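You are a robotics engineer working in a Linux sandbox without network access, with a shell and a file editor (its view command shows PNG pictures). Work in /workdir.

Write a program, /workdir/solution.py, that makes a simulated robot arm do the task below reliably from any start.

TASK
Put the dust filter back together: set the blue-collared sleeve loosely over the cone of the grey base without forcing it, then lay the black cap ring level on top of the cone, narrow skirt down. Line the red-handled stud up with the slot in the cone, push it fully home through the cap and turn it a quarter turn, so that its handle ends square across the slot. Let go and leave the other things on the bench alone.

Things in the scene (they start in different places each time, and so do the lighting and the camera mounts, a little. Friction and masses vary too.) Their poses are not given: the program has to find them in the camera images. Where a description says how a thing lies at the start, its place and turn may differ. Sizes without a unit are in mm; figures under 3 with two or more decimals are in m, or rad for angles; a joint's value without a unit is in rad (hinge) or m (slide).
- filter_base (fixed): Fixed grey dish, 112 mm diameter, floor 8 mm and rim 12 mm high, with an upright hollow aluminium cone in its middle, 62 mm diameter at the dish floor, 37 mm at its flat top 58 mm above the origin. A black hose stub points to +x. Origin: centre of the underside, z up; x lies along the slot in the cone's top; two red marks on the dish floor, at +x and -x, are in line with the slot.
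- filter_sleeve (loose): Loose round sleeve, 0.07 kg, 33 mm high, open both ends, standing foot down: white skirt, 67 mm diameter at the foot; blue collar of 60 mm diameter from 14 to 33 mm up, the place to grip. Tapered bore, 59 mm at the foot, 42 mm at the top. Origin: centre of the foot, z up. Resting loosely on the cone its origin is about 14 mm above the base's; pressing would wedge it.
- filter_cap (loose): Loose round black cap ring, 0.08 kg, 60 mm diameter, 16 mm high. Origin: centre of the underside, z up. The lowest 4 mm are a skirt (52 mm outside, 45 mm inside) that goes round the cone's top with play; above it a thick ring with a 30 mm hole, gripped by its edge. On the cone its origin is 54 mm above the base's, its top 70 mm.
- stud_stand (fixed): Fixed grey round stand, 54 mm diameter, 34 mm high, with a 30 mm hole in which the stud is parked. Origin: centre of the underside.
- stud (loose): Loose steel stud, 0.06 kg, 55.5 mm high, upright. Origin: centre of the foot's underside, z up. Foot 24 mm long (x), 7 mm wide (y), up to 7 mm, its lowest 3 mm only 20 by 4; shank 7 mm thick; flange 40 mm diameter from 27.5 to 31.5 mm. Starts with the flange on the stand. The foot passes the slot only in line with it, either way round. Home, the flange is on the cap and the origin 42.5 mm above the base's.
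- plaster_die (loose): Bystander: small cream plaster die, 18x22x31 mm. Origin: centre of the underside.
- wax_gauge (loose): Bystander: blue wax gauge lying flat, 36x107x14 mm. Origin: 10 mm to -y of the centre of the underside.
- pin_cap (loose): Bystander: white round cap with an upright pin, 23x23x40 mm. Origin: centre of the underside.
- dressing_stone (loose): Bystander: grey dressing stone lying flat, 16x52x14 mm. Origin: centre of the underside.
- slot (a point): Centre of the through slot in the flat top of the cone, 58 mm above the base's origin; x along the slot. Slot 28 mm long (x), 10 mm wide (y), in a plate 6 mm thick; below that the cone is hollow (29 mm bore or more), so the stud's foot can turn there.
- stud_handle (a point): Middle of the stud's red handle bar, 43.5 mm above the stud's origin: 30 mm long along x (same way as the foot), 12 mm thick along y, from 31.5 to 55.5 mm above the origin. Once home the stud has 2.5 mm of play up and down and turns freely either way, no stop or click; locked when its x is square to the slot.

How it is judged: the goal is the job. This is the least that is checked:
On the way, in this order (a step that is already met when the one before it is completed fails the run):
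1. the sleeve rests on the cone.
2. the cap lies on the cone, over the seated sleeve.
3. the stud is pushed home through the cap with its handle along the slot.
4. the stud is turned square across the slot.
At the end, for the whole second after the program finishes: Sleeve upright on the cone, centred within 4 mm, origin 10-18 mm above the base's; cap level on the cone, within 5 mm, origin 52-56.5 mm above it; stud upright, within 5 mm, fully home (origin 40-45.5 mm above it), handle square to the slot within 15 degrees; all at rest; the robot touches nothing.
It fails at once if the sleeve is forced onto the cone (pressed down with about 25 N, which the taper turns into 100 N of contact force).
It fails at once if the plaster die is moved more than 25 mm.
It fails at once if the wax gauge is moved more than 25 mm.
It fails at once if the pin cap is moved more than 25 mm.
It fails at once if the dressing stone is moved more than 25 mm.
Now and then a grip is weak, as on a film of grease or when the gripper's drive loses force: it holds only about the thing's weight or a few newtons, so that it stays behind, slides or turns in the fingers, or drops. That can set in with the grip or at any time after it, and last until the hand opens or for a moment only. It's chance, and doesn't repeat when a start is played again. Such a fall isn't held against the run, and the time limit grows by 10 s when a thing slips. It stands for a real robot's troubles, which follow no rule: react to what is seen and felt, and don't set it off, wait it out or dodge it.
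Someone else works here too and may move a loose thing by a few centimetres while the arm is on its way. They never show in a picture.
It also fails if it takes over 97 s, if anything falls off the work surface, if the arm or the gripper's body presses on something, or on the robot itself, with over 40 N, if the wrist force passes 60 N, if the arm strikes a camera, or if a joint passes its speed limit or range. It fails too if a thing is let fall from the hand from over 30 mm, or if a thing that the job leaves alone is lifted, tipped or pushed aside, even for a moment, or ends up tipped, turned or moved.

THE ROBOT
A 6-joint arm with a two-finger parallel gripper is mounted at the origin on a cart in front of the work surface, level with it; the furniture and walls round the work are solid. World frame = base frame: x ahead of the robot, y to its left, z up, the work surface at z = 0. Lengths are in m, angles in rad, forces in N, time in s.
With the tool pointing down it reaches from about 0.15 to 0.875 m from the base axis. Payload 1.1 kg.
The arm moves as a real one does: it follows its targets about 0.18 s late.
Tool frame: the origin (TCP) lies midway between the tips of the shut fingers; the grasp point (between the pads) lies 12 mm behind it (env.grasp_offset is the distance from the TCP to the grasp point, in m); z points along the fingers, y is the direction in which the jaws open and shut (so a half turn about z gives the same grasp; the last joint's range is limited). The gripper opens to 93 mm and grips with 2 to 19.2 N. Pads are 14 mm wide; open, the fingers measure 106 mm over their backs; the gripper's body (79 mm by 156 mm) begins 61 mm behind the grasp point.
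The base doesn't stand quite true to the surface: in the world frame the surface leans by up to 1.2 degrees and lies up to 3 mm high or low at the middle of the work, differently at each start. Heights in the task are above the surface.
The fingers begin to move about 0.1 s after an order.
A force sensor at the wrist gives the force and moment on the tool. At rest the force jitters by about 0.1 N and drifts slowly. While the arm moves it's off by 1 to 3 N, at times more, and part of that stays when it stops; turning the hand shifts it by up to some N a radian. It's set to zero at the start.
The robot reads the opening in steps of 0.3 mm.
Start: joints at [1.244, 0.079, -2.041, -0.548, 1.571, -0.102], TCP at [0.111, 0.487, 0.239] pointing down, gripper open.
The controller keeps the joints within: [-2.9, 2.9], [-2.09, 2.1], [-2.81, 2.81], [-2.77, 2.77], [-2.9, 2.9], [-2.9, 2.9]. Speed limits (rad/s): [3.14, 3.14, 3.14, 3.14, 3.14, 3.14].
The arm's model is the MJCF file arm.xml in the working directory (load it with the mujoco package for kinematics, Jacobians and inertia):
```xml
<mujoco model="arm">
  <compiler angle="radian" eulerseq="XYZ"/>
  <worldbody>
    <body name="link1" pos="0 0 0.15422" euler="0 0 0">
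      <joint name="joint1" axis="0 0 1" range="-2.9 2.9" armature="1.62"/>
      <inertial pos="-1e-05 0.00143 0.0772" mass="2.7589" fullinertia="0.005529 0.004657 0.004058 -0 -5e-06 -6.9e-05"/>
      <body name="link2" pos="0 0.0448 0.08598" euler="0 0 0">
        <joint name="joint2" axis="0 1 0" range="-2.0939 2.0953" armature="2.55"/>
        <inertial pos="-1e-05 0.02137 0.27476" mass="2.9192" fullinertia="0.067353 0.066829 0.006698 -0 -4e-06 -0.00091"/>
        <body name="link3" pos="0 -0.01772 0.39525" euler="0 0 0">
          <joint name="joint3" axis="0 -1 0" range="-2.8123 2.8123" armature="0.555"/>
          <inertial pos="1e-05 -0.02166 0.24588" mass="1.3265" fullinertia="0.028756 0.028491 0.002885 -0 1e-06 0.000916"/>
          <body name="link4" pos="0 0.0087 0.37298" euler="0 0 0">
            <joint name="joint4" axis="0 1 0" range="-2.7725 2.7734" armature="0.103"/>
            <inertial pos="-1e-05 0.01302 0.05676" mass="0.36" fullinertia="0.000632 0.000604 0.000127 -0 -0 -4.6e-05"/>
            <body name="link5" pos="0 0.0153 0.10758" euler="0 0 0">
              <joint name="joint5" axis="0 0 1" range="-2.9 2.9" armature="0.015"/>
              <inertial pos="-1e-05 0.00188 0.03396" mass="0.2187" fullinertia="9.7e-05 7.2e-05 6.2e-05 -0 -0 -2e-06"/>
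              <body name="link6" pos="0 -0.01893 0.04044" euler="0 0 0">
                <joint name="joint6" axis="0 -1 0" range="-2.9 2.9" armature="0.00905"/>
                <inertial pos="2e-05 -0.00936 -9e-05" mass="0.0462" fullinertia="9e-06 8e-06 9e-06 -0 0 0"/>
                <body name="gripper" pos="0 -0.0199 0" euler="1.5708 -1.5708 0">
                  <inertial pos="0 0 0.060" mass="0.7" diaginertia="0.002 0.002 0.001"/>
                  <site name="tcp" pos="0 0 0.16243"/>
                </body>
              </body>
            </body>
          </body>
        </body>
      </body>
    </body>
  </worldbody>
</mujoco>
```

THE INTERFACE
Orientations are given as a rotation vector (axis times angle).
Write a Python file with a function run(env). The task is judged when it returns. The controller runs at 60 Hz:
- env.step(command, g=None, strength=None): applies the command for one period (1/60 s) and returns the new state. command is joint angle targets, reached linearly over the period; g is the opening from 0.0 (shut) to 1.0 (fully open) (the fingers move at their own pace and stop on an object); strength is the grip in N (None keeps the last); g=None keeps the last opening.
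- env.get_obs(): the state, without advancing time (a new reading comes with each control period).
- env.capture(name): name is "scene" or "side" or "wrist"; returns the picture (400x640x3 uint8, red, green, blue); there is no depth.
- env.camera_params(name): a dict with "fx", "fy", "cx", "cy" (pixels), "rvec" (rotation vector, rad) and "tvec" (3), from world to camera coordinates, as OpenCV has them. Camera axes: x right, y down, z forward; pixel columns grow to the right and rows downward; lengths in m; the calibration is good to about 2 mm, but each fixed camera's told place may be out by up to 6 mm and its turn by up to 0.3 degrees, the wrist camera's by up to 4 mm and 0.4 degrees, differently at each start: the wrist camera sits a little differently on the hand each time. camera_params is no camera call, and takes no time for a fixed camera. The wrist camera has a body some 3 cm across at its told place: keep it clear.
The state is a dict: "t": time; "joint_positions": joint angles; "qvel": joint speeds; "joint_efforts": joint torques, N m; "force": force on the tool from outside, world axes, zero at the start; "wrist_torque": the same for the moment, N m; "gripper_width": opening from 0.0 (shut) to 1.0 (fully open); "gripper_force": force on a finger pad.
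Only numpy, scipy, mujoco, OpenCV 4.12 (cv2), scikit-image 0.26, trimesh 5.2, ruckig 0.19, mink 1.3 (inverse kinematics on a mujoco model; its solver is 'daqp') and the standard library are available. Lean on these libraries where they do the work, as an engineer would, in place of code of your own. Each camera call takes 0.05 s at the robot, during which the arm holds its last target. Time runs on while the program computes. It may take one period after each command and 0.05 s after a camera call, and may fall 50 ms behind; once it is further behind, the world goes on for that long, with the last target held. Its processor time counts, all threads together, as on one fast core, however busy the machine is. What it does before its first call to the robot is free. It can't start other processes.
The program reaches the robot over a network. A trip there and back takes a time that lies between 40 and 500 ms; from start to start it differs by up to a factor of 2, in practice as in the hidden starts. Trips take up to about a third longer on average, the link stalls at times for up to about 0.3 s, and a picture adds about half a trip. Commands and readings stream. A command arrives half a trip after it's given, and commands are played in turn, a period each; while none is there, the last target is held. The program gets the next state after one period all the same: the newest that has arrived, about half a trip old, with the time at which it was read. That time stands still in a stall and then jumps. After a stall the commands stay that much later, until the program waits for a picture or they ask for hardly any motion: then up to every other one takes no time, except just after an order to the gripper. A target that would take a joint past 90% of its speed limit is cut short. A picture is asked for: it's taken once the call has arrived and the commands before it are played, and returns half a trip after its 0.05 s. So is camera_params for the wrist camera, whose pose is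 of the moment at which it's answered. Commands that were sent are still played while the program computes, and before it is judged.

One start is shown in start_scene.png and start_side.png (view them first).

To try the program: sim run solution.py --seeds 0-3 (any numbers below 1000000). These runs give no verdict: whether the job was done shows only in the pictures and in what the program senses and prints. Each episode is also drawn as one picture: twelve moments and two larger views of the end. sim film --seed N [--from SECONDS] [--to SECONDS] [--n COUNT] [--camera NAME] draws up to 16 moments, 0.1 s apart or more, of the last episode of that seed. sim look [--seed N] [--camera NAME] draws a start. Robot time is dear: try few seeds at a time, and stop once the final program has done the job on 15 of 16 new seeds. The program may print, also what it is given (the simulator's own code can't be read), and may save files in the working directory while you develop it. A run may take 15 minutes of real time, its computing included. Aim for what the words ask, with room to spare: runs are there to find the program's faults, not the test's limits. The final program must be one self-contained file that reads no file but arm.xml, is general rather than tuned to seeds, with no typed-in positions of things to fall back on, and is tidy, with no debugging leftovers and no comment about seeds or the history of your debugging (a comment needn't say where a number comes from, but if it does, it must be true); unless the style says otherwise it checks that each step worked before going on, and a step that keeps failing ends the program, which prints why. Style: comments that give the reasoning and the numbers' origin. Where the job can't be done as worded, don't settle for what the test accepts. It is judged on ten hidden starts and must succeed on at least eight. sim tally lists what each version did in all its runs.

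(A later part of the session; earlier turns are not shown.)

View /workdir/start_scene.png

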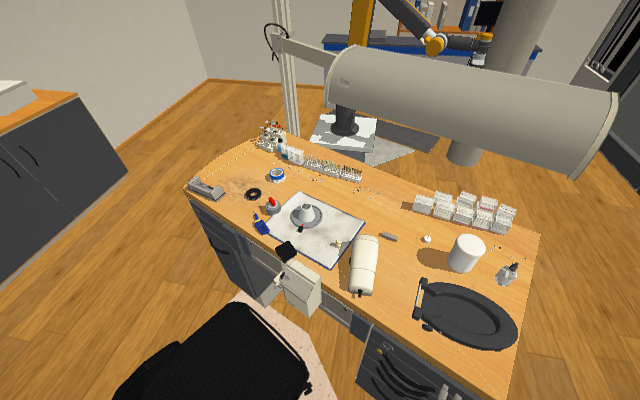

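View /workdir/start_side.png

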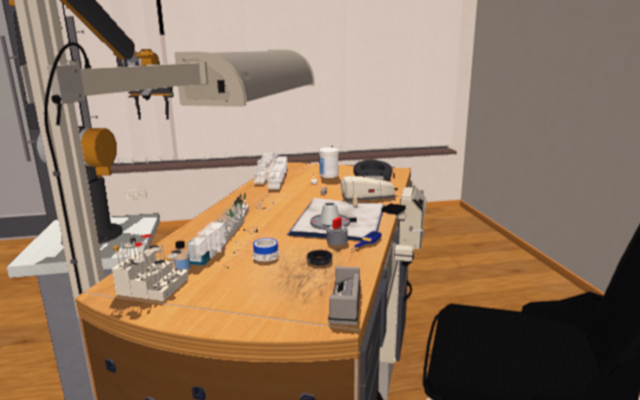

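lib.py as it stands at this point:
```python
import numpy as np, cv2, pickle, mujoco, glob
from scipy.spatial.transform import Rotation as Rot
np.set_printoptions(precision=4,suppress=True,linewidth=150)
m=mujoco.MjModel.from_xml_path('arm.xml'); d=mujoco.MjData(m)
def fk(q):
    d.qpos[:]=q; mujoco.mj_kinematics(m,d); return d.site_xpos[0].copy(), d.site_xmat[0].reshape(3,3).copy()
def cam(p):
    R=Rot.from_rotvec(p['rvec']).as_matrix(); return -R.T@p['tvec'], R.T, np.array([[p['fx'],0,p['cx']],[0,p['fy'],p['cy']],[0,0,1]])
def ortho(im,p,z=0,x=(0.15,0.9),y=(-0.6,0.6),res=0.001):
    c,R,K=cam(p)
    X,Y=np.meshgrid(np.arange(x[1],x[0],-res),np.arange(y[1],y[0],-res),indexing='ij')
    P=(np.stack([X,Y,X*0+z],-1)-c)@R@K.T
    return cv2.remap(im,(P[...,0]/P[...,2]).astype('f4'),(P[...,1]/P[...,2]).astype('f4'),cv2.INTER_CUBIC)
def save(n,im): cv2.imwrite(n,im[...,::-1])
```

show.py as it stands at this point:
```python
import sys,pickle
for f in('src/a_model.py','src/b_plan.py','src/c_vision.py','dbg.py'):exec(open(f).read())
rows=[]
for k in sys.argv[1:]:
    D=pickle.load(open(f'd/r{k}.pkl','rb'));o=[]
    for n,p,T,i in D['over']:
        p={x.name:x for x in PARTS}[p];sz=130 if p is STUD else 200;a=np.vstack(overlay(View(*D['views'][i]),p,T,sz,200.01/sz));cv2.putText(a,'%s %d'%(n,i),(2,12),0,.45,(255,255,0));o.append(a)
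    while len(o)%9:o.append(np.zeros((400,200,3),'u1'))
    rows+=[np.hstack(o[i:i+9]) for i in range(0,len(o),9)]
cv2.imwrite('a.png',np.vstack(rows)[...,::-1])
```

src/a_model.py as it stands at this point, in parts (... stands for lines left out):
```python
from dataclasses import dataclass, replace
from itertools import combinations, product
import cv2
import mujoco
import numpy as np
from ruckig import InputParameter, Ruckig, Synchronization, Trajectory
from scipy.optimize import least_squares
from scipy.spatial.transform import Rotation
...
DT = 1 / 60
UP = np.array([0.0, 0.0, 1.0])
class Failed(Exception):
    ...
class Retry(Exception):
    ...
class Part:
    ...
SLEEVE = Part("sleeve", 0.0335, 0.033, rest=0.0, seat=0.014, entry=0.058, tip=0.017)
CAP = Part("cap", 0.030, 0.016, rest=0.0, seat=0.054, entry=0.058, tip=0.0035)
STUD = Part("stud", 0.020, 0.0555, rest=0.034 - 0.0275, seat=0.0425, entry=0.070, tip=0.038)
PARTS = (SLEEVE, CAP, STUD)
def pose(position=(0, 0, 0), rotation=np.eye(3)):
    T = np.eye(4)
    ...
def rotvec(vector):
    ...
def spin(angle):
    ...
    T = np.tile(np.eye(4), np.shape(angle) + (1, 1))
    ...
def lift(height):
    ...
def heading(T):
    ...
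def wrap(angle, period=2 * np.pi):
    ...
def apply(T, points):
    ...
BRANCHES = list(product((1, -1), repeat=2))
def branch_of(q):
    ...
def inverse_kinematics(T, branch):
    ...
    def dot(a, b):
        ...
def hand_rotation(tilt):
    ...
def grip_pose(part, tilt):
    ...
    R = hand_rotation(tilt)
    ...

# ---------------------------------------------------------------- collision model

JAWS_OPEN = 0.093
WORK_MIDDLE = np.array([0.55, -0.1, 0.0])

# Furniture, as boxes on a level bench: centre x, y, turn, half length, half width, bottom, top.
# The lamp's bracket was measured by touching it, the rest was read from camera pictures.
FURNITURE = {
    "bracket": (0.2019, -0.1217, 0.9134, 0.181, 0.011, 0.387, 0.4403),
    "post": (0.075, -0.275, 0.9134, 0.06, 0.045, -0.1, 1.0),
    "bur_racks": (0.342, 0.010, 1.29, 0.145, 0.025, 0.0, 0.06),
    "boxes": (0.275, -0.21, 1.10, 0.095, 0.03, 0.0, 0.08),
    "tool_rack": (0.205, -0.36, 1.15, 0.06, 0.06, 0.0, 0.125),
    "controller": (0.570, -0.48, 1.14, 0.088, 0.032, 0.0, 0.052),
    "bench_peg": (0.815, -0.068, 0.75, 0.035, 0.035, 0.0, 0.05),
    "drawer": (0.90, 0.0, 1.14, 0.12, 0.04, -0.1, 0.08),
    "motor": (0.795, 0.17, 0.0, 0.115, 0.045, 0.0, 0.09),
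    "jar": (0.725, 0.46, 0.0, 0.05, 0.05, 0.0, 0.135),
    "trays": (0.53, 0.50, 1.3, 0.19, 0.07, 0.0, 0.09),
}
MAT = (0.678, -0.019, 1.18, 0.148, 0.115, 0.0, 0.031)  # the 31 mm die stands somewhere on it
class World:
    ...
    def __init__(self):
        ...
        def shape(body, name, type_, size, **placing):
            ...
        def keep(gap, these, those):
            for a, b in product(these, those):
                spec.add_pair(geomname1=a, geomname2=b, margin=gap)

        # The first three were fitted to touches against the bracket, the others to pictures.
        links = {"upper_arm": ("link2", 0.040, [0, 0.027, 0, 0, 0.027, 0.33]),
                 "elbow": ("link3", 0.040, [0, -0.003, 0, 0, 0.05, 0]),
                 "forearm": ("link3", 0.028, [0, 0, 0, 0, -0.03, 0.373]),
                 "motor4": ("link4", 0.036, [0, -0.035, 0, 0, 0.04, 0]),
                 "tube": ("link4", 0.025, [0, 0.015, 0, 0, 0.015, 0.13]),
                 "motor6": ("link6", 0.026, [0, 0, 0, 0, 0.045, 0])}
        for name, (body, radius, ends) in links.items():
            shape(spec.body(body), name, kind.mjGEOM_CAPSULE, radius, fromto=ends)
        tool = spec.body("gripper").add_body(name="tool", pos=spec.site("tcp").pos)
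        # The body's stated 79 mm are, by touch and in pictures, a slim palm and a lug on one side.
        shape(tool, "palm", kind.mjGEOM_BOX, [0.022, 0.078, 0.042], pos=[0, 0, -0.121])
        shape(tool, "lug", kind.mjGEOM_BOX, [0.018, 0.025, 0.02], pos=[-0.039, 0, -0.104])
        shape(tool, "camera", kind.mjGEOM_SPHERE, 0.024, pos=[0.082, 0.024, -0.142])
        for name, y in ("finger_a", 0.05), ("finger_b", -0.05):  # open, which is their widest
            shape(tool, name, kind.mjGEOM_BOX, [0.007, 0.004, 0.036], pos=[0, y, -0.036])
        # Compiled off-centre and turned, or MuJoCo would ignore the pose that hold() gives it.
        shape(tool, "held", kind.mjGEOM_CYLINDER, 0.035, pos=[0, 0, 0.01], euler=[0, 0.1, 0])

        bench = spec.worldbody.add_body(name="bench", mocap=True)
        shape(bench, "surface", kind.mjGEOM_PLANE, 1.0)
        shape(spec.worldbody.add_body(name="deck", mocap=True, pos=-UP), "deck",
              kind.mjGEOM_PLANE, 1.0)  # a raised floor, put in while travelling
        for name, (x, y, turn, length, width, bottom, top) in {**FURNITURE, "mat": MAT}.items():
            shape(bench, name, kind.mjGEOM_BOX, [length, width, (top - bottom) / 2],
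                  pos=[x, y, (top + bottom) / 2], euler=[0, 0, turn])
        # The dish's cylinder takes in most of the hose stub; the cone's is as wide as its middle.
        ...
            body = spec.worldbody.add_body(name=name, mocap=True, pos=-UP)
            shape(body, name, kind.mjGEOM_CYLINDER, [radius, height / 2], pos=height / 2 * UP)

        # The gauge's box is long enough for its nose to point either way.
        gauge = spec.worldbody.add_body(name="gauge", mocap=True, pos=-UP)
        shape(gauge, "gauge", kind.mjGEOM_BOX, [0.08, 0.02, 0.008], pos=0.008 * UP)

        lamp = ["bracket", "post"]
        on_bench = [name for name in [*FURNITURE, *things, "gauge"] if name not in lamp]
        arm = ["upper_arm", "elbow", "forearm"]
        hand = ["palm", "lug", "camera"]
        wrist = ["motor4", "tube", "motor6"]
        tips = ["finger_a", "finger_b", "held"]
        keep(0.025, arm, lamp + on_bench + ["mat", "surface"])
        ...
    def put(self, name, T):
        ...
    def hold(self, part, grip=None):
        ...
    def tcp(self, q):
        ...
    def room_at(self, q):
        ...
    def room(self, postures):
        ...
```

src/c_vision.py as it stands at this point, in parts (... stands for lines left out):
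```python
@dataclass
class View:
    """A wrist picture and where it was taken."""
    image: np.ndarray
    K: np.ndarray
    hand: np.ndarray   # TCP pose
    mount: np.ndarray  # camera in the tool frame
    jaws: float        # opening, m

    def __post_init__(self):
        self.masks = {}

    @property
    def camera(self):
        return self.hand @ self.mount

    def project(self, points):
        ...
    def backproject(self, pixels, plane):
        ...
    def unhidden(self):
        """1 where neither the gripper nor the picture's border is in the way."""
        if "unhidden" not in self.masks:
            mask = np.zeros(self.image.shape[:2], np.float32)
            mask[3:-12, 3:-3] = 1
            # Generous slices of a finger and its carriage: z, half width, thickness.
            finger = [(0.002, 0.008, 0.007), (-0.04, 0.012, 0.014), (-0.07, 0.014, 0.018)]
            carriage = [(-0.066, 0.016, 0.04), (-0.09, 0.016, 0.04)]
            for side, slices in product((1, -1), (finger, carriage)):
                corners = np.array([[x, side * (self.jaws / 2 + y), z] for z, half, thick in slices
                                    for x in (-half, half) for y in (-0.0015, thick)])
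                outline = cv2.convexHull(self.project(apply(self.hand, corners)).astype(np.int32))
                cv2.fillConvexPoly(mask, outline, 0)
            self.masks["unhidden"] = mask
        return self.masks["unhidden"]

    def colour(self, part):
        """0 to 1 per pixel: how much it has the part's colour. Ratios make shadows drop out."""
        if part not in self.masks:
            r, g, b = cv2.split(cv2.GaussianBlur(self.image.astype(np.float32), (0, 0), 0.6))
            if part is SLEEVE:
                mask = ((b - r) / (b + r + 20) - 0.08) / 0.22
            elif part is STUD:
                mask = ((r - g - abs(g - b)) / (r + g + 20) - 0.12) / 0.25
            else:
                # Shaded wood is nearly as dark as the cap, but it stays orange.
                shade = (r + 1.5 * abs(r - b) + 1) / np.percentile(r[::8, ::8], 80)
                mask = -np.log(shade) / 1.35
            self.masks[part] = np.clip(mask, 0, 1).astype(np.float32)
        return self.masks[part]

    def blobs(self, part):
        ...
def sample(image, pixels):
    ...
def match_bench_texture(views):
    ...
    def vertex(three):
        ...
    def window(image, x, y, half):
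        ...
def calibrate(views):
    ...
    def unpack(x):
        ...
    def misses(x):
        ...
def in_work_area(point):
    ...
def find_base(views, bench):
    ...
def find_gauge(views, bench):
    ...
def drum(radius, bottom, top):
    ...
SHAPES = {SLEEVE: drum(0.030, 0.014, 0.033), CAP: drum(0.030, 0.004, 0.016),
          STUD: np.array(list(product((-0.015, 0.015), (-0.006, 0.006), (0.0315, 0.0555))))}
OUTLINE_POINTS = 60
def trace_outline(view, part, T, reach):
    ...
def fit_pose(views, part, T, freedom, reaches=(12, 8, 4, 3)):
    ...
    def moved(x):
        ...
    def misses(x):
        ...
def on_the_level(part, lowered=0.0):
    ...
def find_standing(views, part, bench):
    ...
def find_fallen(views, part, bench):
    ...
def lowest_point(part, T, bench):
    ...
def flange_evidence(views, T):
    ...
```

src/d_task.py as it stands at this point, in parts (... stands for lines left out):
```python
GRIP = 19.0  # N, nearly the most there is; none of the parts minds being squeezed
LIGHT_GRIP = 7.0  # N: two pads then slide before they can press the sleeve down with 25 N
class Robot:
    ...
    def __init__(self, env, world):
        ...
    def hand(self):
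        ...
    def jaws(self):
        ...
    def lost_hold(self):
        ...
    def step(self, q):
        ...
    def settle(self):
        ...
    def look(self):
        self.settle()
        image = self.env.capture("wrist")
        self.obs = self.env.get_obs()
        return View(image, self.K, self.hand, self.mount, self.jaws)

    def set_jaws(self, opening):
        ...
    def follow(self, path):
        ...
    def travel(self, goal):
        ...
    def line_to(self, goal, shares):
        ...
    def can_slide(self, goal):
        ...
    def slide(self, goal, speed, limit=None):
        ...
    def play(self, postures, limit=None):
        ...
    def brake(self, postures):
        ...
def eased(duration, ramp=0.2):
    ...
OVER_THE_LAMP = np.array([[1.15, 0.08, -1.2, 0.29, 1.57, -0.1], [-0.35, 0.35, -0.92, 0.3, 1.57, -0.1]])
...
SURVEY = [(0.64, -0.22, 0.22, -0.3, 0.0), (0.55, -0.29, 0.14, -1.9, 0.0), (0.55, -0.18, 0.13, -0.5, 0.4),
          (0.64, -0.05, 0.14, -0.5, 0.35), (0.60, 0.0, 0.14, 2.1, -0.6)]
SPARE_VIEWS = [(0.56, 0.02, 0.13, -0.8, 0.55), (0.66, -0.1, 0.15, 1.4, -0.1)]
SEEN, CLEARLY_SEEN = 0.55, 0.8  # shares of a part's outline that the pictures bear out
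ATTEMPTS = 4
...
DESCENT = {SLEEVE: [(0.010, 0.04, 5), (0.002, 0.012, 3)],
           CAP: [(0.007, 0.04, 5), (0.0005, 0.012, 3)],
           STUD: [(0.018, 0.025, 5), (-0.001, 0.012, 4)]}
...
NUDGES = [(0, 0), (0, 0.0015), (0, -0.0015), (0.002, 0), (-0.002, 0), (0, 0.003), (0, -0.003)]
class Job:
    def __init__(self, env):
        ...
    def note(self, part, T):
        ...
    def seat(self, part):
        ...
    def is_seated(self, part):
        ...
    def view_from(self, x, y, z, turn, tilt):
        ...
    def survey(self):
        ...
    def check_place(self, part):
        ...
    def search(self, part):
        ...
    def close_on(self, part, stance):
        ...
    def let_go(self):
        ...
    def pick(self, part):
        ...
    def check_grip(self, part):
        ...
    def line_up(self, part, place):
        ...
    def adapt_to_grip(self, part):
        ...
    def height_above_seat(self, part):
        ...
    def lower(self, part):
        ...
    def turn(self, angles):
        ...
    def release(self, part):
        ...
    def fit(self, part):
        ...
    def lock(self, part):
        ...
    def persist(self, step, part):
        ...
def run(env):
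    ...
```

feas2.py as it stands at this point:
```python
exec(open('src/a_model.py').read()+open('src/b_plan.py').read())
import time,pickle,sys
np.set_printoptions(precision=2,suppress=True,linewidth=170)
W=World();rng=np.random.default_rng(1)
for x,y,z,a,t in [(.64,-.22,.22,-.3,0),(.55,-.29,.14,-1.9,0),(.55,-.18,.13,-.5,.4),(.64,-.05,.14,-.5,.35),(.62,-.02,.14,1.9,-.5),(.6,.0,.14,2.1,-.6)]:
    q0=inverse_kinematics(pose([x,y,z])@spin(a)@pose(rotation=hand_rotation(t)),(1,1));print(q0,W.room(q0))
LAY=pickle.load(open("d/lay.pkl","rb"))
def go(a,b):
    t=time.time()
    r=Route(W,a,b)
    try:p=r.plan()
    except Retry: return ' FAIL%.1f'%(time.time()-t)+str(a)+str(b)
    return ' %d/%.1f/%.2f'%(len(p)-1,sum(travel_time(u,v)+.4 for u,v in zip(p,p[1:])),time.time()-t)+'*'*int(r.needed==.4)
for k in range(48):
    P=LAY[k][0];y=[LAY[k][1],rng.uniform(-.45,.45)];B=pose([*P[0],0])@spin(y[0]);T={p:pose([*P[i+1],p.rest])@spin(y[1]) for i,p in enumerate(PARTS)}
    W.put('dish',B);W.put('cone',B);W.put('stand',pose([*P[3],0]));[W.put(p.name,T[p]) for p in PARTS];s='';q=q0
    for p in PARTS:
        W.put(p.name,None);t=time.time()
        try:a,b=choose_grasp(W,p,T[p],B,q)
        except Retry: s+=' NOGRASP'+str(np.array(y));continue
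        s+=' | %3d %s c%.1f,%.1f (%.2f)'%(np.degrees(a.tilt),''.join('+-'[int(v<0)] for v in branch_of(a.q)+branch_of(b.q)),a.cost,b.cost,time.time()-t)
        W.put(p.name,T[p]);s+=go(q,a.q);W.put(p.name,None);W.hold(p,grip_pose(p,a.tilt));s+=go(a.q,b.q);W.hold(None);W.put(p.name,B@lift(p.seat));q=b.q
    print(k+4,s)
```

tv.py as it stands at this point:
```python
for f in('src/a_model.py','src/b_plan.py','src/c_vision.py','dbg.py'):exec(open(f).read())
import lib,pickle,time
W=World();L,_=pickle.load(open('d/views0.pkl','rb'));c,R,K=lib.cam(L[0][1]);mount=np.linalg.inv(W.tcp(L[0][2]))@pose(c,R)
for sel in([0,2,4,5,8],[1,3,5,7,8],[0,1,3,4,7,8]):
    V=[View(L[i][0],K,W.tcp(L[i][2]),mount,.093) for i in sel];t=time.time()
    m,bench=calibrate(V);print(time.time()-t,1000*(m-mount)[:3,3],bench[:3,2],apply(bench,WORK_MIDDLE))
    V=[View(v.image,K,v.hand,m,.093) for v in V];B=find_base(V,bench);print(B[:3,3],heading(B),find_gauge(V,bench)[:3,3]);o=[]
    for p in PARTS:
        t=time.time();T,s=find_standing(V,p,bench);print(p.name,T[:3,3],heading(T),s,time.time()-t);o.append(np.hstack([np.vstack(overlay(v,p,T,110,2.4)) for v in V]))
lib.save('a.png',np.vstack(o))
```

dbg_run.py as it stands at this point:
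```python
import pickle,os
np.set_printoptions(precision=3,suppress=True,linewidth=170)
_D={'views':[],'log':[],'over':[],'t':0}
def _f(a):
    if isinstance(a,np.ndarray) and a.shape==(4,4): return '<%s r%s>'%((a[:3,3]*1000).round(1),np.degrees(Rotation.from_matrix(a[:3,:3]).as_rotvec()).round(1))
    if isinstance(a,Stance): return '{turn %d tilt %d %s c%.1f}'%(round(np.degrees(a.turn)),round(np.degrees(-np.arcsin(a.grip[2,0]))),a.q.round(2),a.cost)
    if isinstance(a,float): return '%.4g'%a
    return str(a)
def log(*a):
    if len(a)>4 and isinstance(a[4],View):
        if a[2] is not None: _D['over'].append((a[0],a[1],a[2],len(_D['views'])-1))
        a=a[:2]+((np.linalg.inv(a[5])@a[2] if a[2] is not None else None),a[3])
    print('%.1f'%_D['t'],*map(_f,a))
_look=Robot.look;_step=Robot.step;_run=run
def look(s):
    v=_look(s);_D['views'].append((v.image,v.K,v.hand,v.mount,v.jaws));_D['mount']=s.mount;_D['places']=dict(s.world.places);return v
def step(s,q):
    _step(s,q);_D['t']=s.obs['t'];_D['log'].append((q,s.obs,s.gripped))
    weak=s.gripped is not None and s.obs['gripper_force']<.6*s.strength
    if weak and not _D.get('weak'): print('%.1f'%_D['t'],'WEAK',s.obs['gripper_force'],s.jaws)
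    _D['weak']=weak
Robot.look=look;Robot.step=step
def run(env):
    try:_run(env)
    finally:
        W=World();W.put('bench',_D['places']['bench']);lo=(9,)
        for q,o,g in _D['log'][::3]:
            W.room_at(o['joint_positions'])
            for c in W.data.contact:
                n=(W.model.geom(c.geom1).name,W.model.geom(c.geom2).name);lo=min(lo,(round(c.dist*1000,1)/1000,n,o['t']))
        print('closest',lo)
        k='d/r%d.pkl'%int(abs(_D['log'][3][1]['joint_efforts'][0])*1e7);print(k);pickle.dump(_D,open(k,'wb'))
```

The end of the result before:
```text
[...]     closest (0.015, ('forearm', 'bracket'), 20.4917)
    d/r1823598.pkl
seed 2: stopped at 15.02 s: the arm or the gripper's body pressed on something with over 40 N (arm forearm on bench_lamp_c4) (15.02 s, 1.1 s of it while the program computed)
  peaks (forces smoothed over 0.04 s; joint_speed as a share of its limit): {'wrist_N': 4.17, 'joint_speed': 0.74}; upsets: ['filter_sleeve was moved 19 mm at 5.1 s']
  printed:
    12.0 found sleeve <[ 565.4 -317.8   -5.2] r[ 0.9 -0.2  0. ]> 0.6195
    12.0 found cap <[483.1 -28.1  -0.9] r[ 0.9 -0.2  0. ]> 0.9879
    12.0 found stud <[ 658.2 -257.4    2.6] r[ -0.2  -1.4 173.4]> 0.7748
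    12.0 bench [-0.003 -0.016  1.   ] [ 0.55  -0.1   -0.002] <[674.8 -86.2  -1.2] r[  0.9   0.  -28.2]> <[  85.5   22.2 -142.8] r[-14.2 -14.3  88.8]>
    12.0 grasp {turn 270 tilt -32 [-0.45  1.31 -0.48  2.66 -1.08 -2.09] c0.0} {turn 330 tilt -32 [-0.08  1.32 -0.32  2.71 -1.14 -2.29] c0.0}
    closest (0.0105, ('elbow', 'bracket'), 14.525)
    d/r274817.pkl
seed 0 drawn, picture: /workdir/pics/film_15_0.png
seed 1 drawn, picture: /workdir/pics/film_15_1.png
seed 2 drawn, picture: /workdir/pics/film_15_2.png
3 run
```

```bash
cd /workdir; python - <<'E'
from lib import *
A=np.array([.4252,-.0194,0]);u=np.array([.2843,.6081,0]);u/=np.linalg.norm(u);n=np.array([u[1],-u[0],0]);M=np.array([u,n,[0,0,1]])
for k in('174783','274817'):
    D=pickle.load(open(f'd/r{k}.pkl','rb'))
    for q,o,g in D['log'][-16::3]:
        d.qpos[:]=o['joint_positions'];mujoco.mj_forward(m,d);print(o['t'],o['joint_positions'][:4],q[:4],(o['joint_efforts']-d.qfrc_bias)[:4],'el',M@(d.xpos[3]-A),'j4',M@(d.xpos[4]-A))
    for q,o,g in D['log'][-13:-6:3]: fk(q);print('target el',M@(d.xpos[3]-A),'j4',M@(d.xpos[4]-A))
E
sim film --seed 2 --from 14.4 --to 15.02 --n 4 --camera side;sim film --seed 0 --from 31.5 --to 32.11 --n 4 --camera scene
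```

```text
31.8 [ 0.0654  1.2215 -0.6262  2.6423] [-0.0161  1.2756 -0.4603  2.6726] [-4.9584  3.5939  1.9412  0.4189] el [ 0.0402 -0.081   0.3755] j4 [0.2207 0.2292 0.2735]
31.85 [ 0.0579  1.2274 -0.6062  2.6455] [-0.0255  1.2812 -0.4425  2.6762] [-5.3702  3.9929  2.2627  0.4238] el [ 0.0382 -0.0788  0.3733] j4 [0.217  0.234  0.2764]
31.9 [ 0.0472  1.2346 -0.5825  2.6498] [-0.0305  1.2843 -0.433   2.6781] [-4.8467  3.9166  2.154   0.4205] el [ 0.0353 -0.0759  0.3706] j4 [0.2115 0.2402 0.2797]
31.95 [ 0.034   1.2429 -0.5558  2.6548] [-0.032   1.2852 -0.43    2.6786] [-3.5906  3.4023  1.7467  0.4048] el [ 0.0315 -0.0723  0.3675] j4 [0.2042 0.2475 0.2832]
32.0 [ 0.0193  1.2517 -0.528   2.66  ] [-0.0321  1.2853 -0.4298  2.6787] [-1.7941  2.6627  1.1805  0.3964] el [ 0.0273 -0.0685  0.3642] j4 [0.196  0.2551 0.2868]
32.05 [ 0.0049  1.2602 -0.5017  2.6651] [-0.0321  1.2853 -0.4298  2.6787] [-0.0282  1.8701  0.6286  0.3904] el [ 0.023  -0.0649  0.361 ] j4 [0.1876 0.2624 0.2902]
target el [ 0.014  -0.0571  0.3531] j4 [0.1695 0.2772 0.2962]
target el [ 0.0124 -0.0559  0.3519] j4 [0.1664 0.2795 0.2975]
target el [ 0.0119 -0.0556  0.3516] j4 [0.1654 0.2802 0.2979]
14.725 [ 0.0848  1.1273 -0.4826  0.1634] [ 0.0051  1.2806 -0.0725  0.4931] [-2.6208  4.859   2.2731  0.5248] el [ 0.039  -0.0975  0.4098] j4 [0.2325 0.2212 0.3952]
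14.775 [ 0.069   1.1577 -0.4006  0.2293] [-0.011   1.312   0.0125  0.5618] [-2.3517  4.5907  2.1327  0.5273] el [ 0.0367 -0.09    0.3989] j4 [0.2252 0.232  0.4035]
14.825 [ 0.0531  1.1885 -0.3174  0.2963] [-0.0271  1.3433  0.0974  0.6304] [-2.1689  4.4603  2.054   0.52  ] el [ 0.0341 -0.0827  0.3876] j4 [0.2171 0.2416 0.4118]
14.875 [ 0.037   1.2196 -0.2335  0.364 ] [-0.0428  1.374   0.1807  0.6977] [-2.07    4.4081  2.0187  0.518 ] el [ 0.0311 -0.0756  0.3762] j4 [0.208  0.2499 0.42  ]
14.925 [ 0.0209  1.2507 -0.1492  0.432 ] [-0.0575  1.4026  0.2583  0.7605] [-2.0194  4.413   1.991   0.5252] el [ 0.0278 -0.0689  0.3646] j4 [0.1982 0.2569 0.428 ]
14.9667 [ 0.0075  1.2767 -0.0787  0.4889] [-0.0703  1.4276  0.326   0.8152] [-1.9266  4.3381  1.9102  0.5158] el [ 0.0247 -0.0636  0.3548] j4 [0.1894 0.2616 0.4345]
target el [ 0.0202 -0.0567  0.3414] j4 [0.1767 0.2669 0.4413]
target el [ 0.0159 -0.0511  0.3293] j4 [0.1649 0.2696 0.4484]
target el [ 0.0115 -0.046   0.3175] j4 [0.1528 0.2708 0.455 ]
picture: /workdir/pics/part_5_2.png
picture: /workdir/pics/part_6_0.png
```

```bash
cd /workdir; cat src/a_model.py > probe9.py; cat >> probe9.py <<'E'
np.set_printoptions(precision=1,suppress=True)
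bench=pose(WORK_MIDDLE+.0016*UP,rotvec([.013,.0025,0]))@pose(-WORK_MIDDLE)
u=np.array([.4235,.9059,0]);F=bench@pose([.4252,-.0194,0],np.c_[[u[1],-u[0],0],u,UP])   # axes n,u,z
def run(env):
    import pickle
    W=World();S={'q':env.get_obs()['joint_positions'],'R':spin(np.pi/2)[:3,:3]@hand_rotation(np.pi/2)};L=[]
    ik=lambda p:inverse_kinematics(F@pose(np.array(p)/1000,S['R']),(1,1))
    def go(q,T):
        q0=S['q'];n=int(T*60)
        for i in range(1,n+1):
            s=i/n;S['q']=q0+(np.array(q)-q0)*s*s*(3-2*s);o=env.step(S['q'],0.)
        return o
    def sweep(a,b,back):
        a,b=np.array(a,float),np.array(b,float)
        go(ik(a+back),.55);go(ik(a),.45);f0=go(S['q'],.3)['force'];n=int(np.linalg.norm(b-a)/14*60)
        for p in np.linspace(a,b,n):
            S['q']=ik(p);o=env.step(S['q'])
            if np.linalg.norm(o['force']-f0)>3: print('contact',a,(np.linalg.inv(F)@W.tcp(o['joint_positions']))[:3,3]*1000,F[:3,:3].T@(o['force']-f0),o['t']);break
        else: print('free',a,b,o['t'])
        p=p-14*(b-a)/np.linalg.norm(b-a);go(ik(p),.15);go(ik(p+back),.45)
    go([1.2,-.1,-1.3,.37,1.57,0],1.2);go(ik([30,40,540]),1.6);go(ik([30,40,380]),.9)
    k=np.array([0,60,0])
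    for z in(352,380,410): sweep([22,-32,z],[-85,-32,z],k)
    sweep([-45,-32,470],[-45,-32,390],k)
    for n in(-55,-105,-160): sweep([n,-32,325],[n,-32,400],k)
    for z in(385,435): sweep([-210,-32,z],[-115,-32,z],k)
    sweep([-62,20,385],[-62,-40,385],k*.3)
    go(ik([-30,40,540]),.8);S['R']=hand_rotation(0);go(ik([-50,-70,520]),1.3);S['R']=spin(-np.pi/2+.5)[:3,:3]@hand_rotation(1.2);go(ik([0,-130,480]),1.5);go(S['q'],.4)
    pickle.dump((env.capture('wrist'),env.camera_params('wrist'),F),open('d/cap.pkl','wb'))
    sweep([-62,-55,385],[-62,0,385],np.array([15,-25,0]))
E
sim run probe9.py --seeds 0; python - <<'E'
from lib import *
im,p,F=pickle.load(open('d/cap.pkl','rb'));c,R,K=cam(p)
n,z=np.meshgrid(np.arange(-.22,.04,.0004),np.arange(.5,.3,-.0004));P=(np.stack([n,n*0-.012,z],-1)@F[:3,:3].T+F[:3,3]-c)@R@K.T
o=cv2.remap(im,(P[...,0]/P[...,2]).astype('f4'),(P[...,1]/P[...,2]).astype('f4'),1);o[::50,::4]=255;o[::4,::50]=255
save('a.png',np.hstack([cv2.resize(im,(800,len(o))),o]))
E
```

View /workdir/a.png

```text
seed 0: ran (84.92 s)
  peaks (forces smoothed over 0.04 s; joint_speed as a share of its limit): {'wrist_N': 18.08, 'joint_speed': 0.54}
  printed:
    free [ 22. -32. 352.] [-85. -32. 352.] 12.5917
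    contact [ 22. -32. 380.] [-46.2 -32.  380. ] [ 3.9 -1.   0. ] 19.675
    free [ 22. -32. 410.] [-85. -32. 410.] 29.2083
    free [-45. -32. 470.] [-45. -32. 390.] 36.8083
    contact [-55. -32. 325.] [-55.  -32.  361.1] [-0.5  0.  -3. ] 41.5583
    contact [-105.  -32.  325.] [-105.   -32.   381.6] [-0.4 -0.5 -4.2] 47.775
    free [-160.  -32.  325.] [-160.  -32.  400.] 55.025
    contact [-210.  -32.  385.] [-142.4  -32.1  385. ] [-2.9  0.8  0.4] 62.0917
    contact [-210.  -32.  435.] [-142.6  -32.   435. ] [-3.4  1.7 -0.1] 69.275
    contact [-62.  20. 385.] [-62.   -8.2 385. ] [-0.2  4.9  1.1] 73.4583
    contact [-62. -55. 385.] [-62.1 -15.3 384.9] [ 1.  -3.4  0.8] 82.8333
seed 0 drawn, picture: /workdir/pics/film_16_0.png
1 run
```

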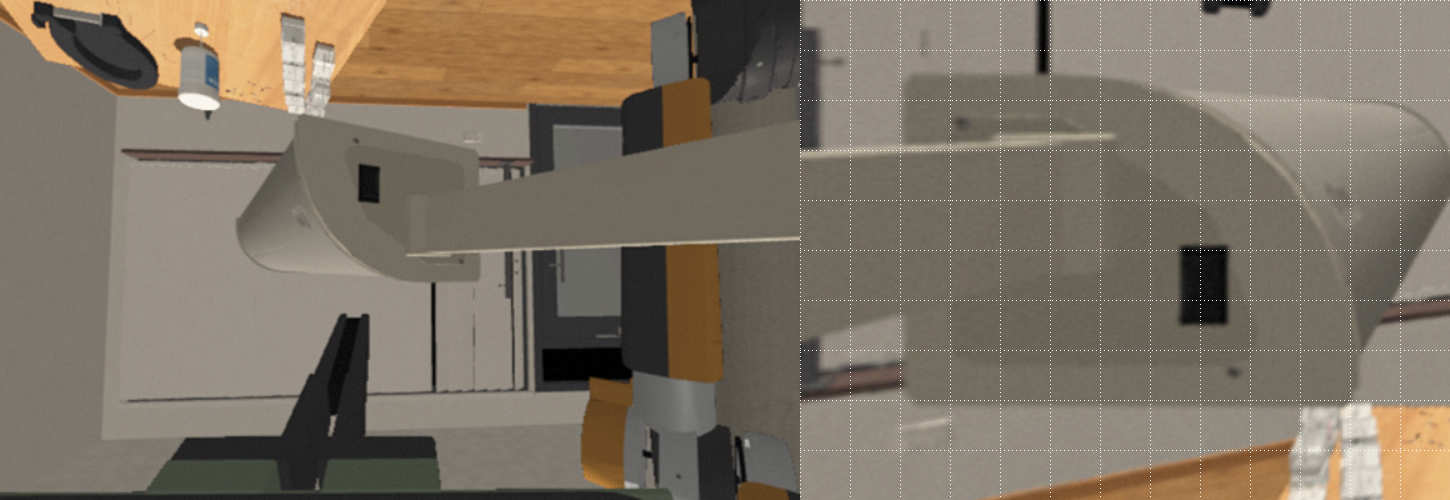

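```bash
cd /workdir; cat > ed.py <<'E'
class F:
    def __init__(s,n): s.n='src/'+n+'.py';s.t=open(s.n).read()
    def sub(s,a,b):
        assert a in s.t,a
        s.t=s.t.replace(a,b);open(s.n,'w').write(s.t);return s
    def span(s,a,b,c):
        i=s.t.index(a);j=s.t.index(b,i) if b else len(s.t);s.t=s.t[:i]+c+s.t[j:];open(s.n,'w').write(s.t);return s
E
python - <<'E'
from ed import F
f=F('a_model')
f.sub('''    "post":''','''    "hinge": (0.3038, 0.0137, 0.9134, 0.021, 0.013, 0.387, 0.4403),
    "switch": (0.3669, -0.0048, 1.1335, 0.004, 0.010, 0.368, 0.401),
    "post":''').sub('lamp = ["bracket", "post"]','lamp = ["bracket", "hinge", "switch", "post"]').sub("The lamp's bracket was measured by touching it, the rest was read from camera pictures.","The lamp's bracket, hinge and switch were measured by touch, the rest was read from pictures.")
f.span('''        # The body's stated''','        # Compiled off','''        # The body's stated 79 mm are, by touch and in pictures, a slim palm and a lug on one side.
        # The fingers count as open. Meshes, since MuJoCo's gap between two boxes is unreliable.
        blocks = {"palm": ([0.022, 0.078, 0.042], [0, 0, -0.121]),
                  "lug": ([0.018, 0.025, 0.02], [-0.039, 0, -0.104]),
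                  "finger_a": ([0.007, 0.004, 0.036], [0, 0.05, -0.036]),
                  "finger_b": ([0.007, 0.004, 0.036], [0, -0.05, -0.036])}
        for name, (half, centre) in blocks.items():
            spec.add_mesh(name=name, uservert=np.multiply(list(product((-1, 1), repeat=3)), half).ravel())
            shape(tool, name, kind.mjGEOM_MESH, half, pos=centre, meshname=name)
        shape(tool, "camera", kind.mjGEOM_SPHERE, 0.024, pos=[0.082, 0.024, -0.142])
''')
E
python feas2.py | grep -E "FAIL|NOG|\*|c[3-9]|,[4-9]"; python show.py 174783 1823598
```

View /workdir/a.png

```text
Traceback (most recent call last):
  File "/workdir/feas2.py", line 21, in <module>
    s+=' | %3d %s c%.1f,%.1f (%.2f)'%(np.degrees(a.tilt),''.join('+-'[int(v<0)] for v in branch_of(a.q)+branch_of(b.q)),a.cost,b.cost,time.time()-t)
                                                 ^^^^^^
AttributeError: 'Stance' object has no attribute 'tilt'
```

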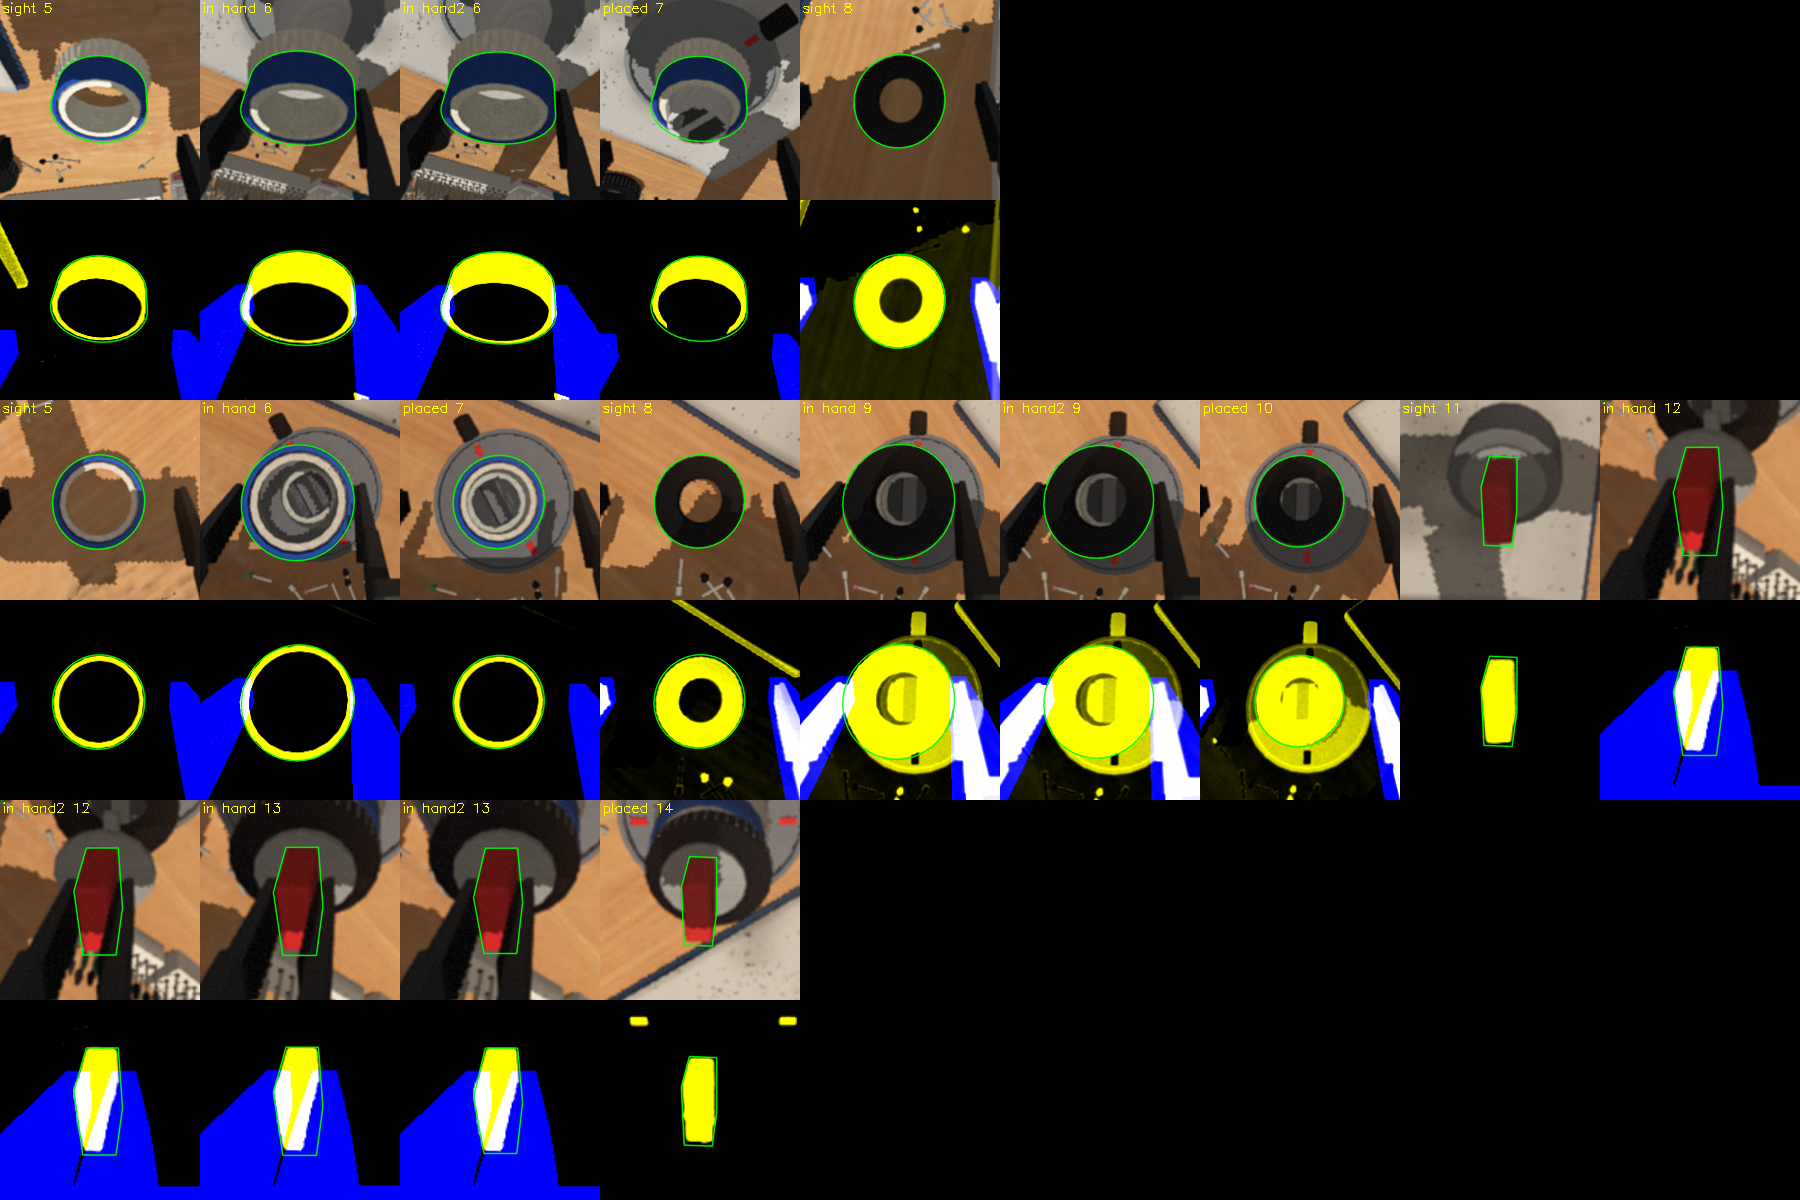

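```bash
cd /workdir; python - <<'E'
from ed import F
f=F('c_vision')
f.sub('np.clip(mask, 0, 1).astype','np.clip(mask, 0, 1.7 if part is CAP else 1).astype').sub('"""0 to 1 per pixel: how much it has the part\'s colour.','"""Per pixel, from 0 to about 1, how much it has the part\'s colour.')
f.sub('    jaws: float        # opening, m\n','    jaws: float        # opening, m\n    holding: bool = False\n')
f.sub('''            for side, slices in product((1, -1), (finger''','''            # The camera sits to one side, so a held handle is in front of the other finger.
            sides = (1,) if self.holding and self.jaws < 0.04 else (1, -1)
            for side, slices in product(sides, (finger''')
F('d_task').sub('self.mount, self.jaws)','self.mount, self.jaws, self.gripped is not None)')
E
sed -i 's/v.mount,v.jaws))/v.mount,v.jaws,v.holding))/' dbg_run.py
sed -i 's/a\.tilt/-np.arcsin(a.grip[2,0])/g; s/int(r.needed==.4)/int((r.needed==.4)+(r.needed==.4 and r.least_upright==-1 and W.grip is not None))/' feas2.py
cat > dims.py <<'E'
import sys,pickle
for f in('src/a_model.py','src/b_plan.py','src/c_vision.py','dbg.py'):exec(open(f).read())
np.set_printoptions(precision=2,suppress=True,linewidth=170)
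def shp(p,x):
    x=np.array(x)/1000
    if p is STUD: return np.array([[a*x[i],b*x[i+1],x[i+2]] for i in(0,3) for a in(-1,1) for b in(-1,1)])
    return np.r_[drum(x[0],x[1],x[1])[:48],drum(x[2],x[3],x[3])[:48]]
for k in sys.argv[1:]:
  D=pickle.load(open(f'd/r{k}.pkl','rb'));bench=D['places']['bench']
  for p,x in((SLEEVE,[30,14,30,33]),(CAP,[30,4,30,16]),(STUD,[15,6,31.5,15,6,55.5])):
    idx=list(range(5))+[i for n,q,T,i in D['over'] if n=='sight' and q==p.name];x0=np.array(x)
    V=[replace(View(*D['views'][i]),mount=D['mount']) for i in idx]
    SHAPES[p]=shp(p,x);T,s0=find_standing(V,p,bench)
    def f(z):
        SHAPES[p]=shp(p,z[3:]);t=T@pose([z[0]/1e3,z[1]/1e3,0])@spin(z[2]/50*(p is STUD));o=[]
        for v,(pt,n,e,_) in zip(V,tr):o.append((v.project(apply(t,SHAPES[p]))@n.T).max(0)-(e*n).sum(1))
        return np.r_[np.concatenate(o),(z[3:]-x0)*.7,z[2]*.01]
    z=np.r_[0,0,0,x]
    for it in range(2):
        tr=[trace_outline(v,p,T,3) for v in V];r=least_squares(f,z,loss='soft_l1',f_scale=.5);z=r.x
    print(k,p.name,z,np.median(abs(r.fun)).round(2),round(s0,2),round(find_standing(V,p,bench)[1],2))
E
python dims.py 174783 1823598;python feas2.py | grep -E "FAIL|NOG|\*|c[3-9]|,[4-9]"
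```

```text
174783 sleeve [ 0.03 -0.11  0.   29.58 14.54 29.54 32.43] 0.15 0.93 0.98
174783 cap [-0.21  0.04 -0.   30.08  4.16 29.46 15.76] 0.38 0.88 0.98
174783 stud [-0.31  0.08  1.58 14.7   5.24 32.57 14.47  5.49 53.83] 0.13 0.67 0.98
1823598 sleeve [-0.03 -0.1   0.   29.37 14.52 29.59 32.68] 0.16 0.9 0.9
1823598 cap [-0.23  0.3   0.   29.63  3.35 29.62 14.97] 0.39 0.85 0.95
1823598 stud [-0.5   0.01  0.92 14.38  5.51 32.74 14.4   5.38 54.39] 0.19 0.7 0.99
4  |  27 -+-+ c0.1,0.9 (0.18) 4/5.0/0.12 FAIL1.2[-0.85  1.23 -0.67  2.71 -2.04 -1.36][ 0.09  1.23 -0.47  2.62 -1.28  0.61] | -27 ++++ c0.4,0.2 (0.21) 3/2.8/0.10 3/1.6/0.02 |  22 ++++ c0.4,0.9 (0.10) 2/1.9/0.01 2/1.1/0.01
5  | -32 ++++ c0.0,0.0 (0.19) 1/0.7/0.00 2/1.1/0.01 | -39 -+-+ c0.0,0.1 (0.17) 4/4.6/0.25 4/3.7/0.70** |  52 -+++ c0.0,3.5 (0.06) 2/2.1/0.01 4/3.4/0.08
6  | -29 ++++ c0.1,0.1 (0.28) 1/2.4/0.00 4/2.4/0.04 | -29 -+-+ c0.0,0.0 (0.23) 3/3.4/0.11 FAIL2.0[-0.49  1.28 -0.63  2.71 -1.06 -1.76][ 0.21  0.84 -1.32  2.29 -1.11 -2.1 ] | -32 ++++ c1.1,1.9 (0.09) 2/2.5/0.02 4/3.2/0.08
8  | -29 -+-+ c0.1,0.1 (0.28) 1/1.9/0.00 2/1.2/0.01 | -37 -+-+ c1.0,0.0 (0.25) 4/3.3/0.79* 4/4.8/1.42** |  32 -+-+ c0.1,0.6 (0.13) 2/1.6/0.01 2/0.9/0.01
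9  | -45 ++++ c0.5,0.4 (0.20) 1/0.5/0.00 5/4.3/0.26 | -35 -+-+ c0.0,0.0 (0.15) 4/4.3/1.20* FAIL1.4[-0.78  1.25 -0.77  2.71 -2.18  1.55][ 0.12  1.24 -0.55  2.65 -1.02 -2.07] |  52 +-+- c0.1,2.3 (0.08) 1/1.5/0.00 2/1.0/0.01
11  |  45 +++- c0.0,0.1 (0.22) 2/1.8/0.01 3/2.9/0.24 | -37 -+-+ c0.0,0.3 (0.19) 2/2.7/1.56* 1/0.9/0.00 |  12 ++++ c0.2,0.1 (0.12) 4/3.8/0.47 2/1.1/0.01
14  | -29 ++++ c0.0,0.1 (0.21) 1/0.6/0.00 2/1.0/0.01 |  39 -+-+ c1.0,0.3 (0.15) 4/4.8/0.11 4/3.1/1.46** |  25 ++++ c1.1,1.1 (0.07) 1/1.7/0.00 2/1.0/0.01
15  |  27 ++++ c0.0,1.3 (0.19) 1/1.3/0.00 2/1.5/0.02 | -29 -+-+ c0.0,0.0 (0.19) 3/3.0/0.11 3/1.6/0.25 |  14 ++++ c0.2,4.1 (0.12) 2/2.4/0.02 2/1.0/0.02
17  | -45 +++- c0.1,1.4 (0.20) 1/0.9/0.00 3/3.1/0.08 | -45 -+-+ c0.8,0.0 (0.23) 3/3.5/0.33 4/3.8/1.11** |  17 ++++ c0.0,2.9 (0.08) 2/2.2/0.02 2/1.1/0.01
18  | -50 ++++ c0.3,0.9 (0.20) 1/0.6/0.00 5/4.4/0.29 | -39 -+-+ c0.2,0.0 (0.20) 3/4.0/0.07 3/2.0/0.91** |  27 ++++ c0.3,0.8 (0.10) 3/2.9/0.04 2/1.8/0.01
19  | -35 -+-+ c0.2,0.1 (0.23) 1/1.9/0.00 2/1.2/0.02 | -35 -+-+ c0.0,0.0 (0.22) 4/4.4/1.19* FAIL1.6[-0.6   1.31 -0.54  2.65 -2.15  1.95][ 0.2   1.09 -0.99  2.67 -0.96 -1.5 ] |  55 -+-+ c0.9,2.4 (0.11) 3/1.9/0.03 2/1.2/0.02
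20  |  25 ++++ c0.0,0.0 (0.25) 1/1.1/0.00 2/1.2/0.01 | -45 -+-+ c0.4,0.0 (0.21) 5/5.1/1.14* 6/4.6/1.65** |  22 -+++ c0.5,2.2 (0.05) 4/4.2/0.46 4/3.7/0.13
22  |  47 +++- c0.1,0.2 (0.19) 1/1.6/0.00 3/3.2/0.05 | -22 ++++ c0.1,0.7 (0.24) 3/4.2/0.27 1/1.0/0.00 |  52 +-+- c7.6,14.1 (0.03) 5/3.6/0.24 2/1.1/0.02
24  | -25 -+-+ c0.1,0.0 (0.22) 3/3.7/0.09 4/2.6/1.44** | -39 ++++ c0.1,0.0 (0.24) 2/3.1/0.02 3/1.7/0.03 |  42 ++++ c0.0,0.2 (0.11) 2/2.1/0.01 2/1.0/0.01
28  | -25 -+-+ c0.1,0.0 (0.20) 3/3.3/0.10 FAIL1.9[-0.53  1.26 -0.57  2.69 -1.17 -2.03][ 0.23  0.84 -1.23  2.26 -1.35 -2.65] |  27 -+-+ c0.3,0.0 (0.22) 2/1.8/0.02 2/1.2/0.01 | -47 +-++ c0.0,0.0 (0.11) 2/2.1/0.02 4/3.3/0.16
29  | -42 -+-+ c0.5,0.0 (0.23) 6/5.4/1.84* 5/6.0/1.52** | -42 ++++ c0.3,0.3 (0.23) 3/4.1/0.04 2/1.2/0.02 |  47 +-++ c1.0,2.4 (0.08) 2/2.5/0.06 2/2.3/0.29
30  |  25 -+-+ c0.1,0.0 (0.27) 2/2.4/0.02 2/1.3/0.02 | -22 -+-+ c0.0,0.0 (0.20) 3/2.5/0.13 4/2.6/0.46* |  32 ++++ c0.0,0.0 (0.13) 2/2.1/0.02 2/1.2/0.01
33  | -20 -+-+ c0.0,0.0 (0.20) 4/3.7/0.07 FAIL1.5[-0.44  1.31 -0.41  2.69 -1.4  -2.64][ 0.22  1.05 -0.86  2.58 -1.29 -2.25] |  29 ++++ c0.0,0.0 (0.18) 2/2.2/0.03 2/1.4/0.01 | -32 ++++ c0.0,0.0 (0.15) 2/1.9/0.01 3/2.4/0.04
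36  | -39 -+-+ c0.0,0.0 (0.20) 4/4.3/0.20 5/6.3/1.20** |  25 -+-+ c0.3,0.1 (0.25) 2/2.1/0.01 2/1.0/0.01 |  22 ++++ c0.8,4.1 (0.07) 2/2.1/0.02 2/1.1/0.01
38  | -50 -+-+ c0.1,0.0 (0.23) 4/4.5/1.15* 4/4.1/0.92** | -42 -+-+ c0.2,0.1 (0.19) 4/2.6/0.42* 2/1.9/0.11 |  42 ++++ c0.5,1.9 (0.10) 2/1.9/0.02 2/1.0/0.01
39  | -37 ++++ c0.5,0.0 (0.25) 2/2.8/0.01 3/1.6/0.02 | -27 -+-+ c0.0,0.0 (0.17) 3/3.7/0.04 FAIL1.5[-0.43  1.38 -0.28  2.64 -1.31 -2.6 ][ 0.2   1.11 -0.86  2.69 -1.09 -1.68] |  45 -+++ c0.0,0.2 (0.08) 2/2.0/0.03 3/2.7/0.14
40  |  29 -+-+ c0.2,0.0 (0.23) 1/1.8/0.00 2/1.1/0.01 |  25 -+-+ c1.2,0.1 (0.19) 3/2.7/0.58 FAIL2.3[-0.59  1.28 -0.57  2.7  -1.98 -1.19][-0.18  0.74 -1.42  2.12 -1.56  0.03] |  29 ++++ c0.0,2.5 (0.09) 2/2.2/0.02 2/1.0/0.01
42  | -50 -+-+ c0.6,0.4 (0.22) 5/5.0/0.90 3/3.4/0.77** | -37 ++++ c1.6,0.5 (0.28) 3/2.8/0.06 2/1.2/0.02 |  27 ++++ c0.8,0.2 (0.09) 2/1.8/0.01 2/1.1/0.02
47  | -50 -+-+ c0.3,0.0 (0.22) 3/2.9/0.11 3/2.1/0.82* |  37 ++++ c0.0,0.2 (0.28) 2/2.3/0.04 2/1.3/0.01 |  47 +-++ c0.2,0.5 (0.08) 2/2.2/0.19 2/2.2/0.17
48  | -50 ++++ c0.2,0.3 (0.21) 1/0.8/0.00 2/1.2/0.01 | -47 -+-+ c0.7,0.0 (0.16) 5/6.3/0.52 6/5.1/1.23** | -29 ++-+ c0.8,3.7 (0.10) 3/3.2/0.02 2/2.2/0.02
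49  | -50 -+-+ c0.1,0.3 (0.15) 4/5.7/1.85* FAIL1.9[-0.86  1.28 -0.75  2.67 -2.44  1.58][-0.3   0.65 -1.58  1.68 -1.96  2.79] |  25 ++++ c0.0,0.0 (0.22) 2/2.5/0.04 1/0.7/0.00 |  42 +-++ c8.5,0.2 (0.05) 2/2.3/0.13 3/2.8/0.18
51  | -39 -+-+ c4.6,0.9 (0.22) 4/5.0/0.13 3/3.0/0.50** | -22 ++++ c0.5,1.3 (0.19) 3/2.7/0.05 1/0.8/0.00 |  39 +++- c0.1,2.2 (0.08) 2/1.4/0.01 2/2.2/0.02
```

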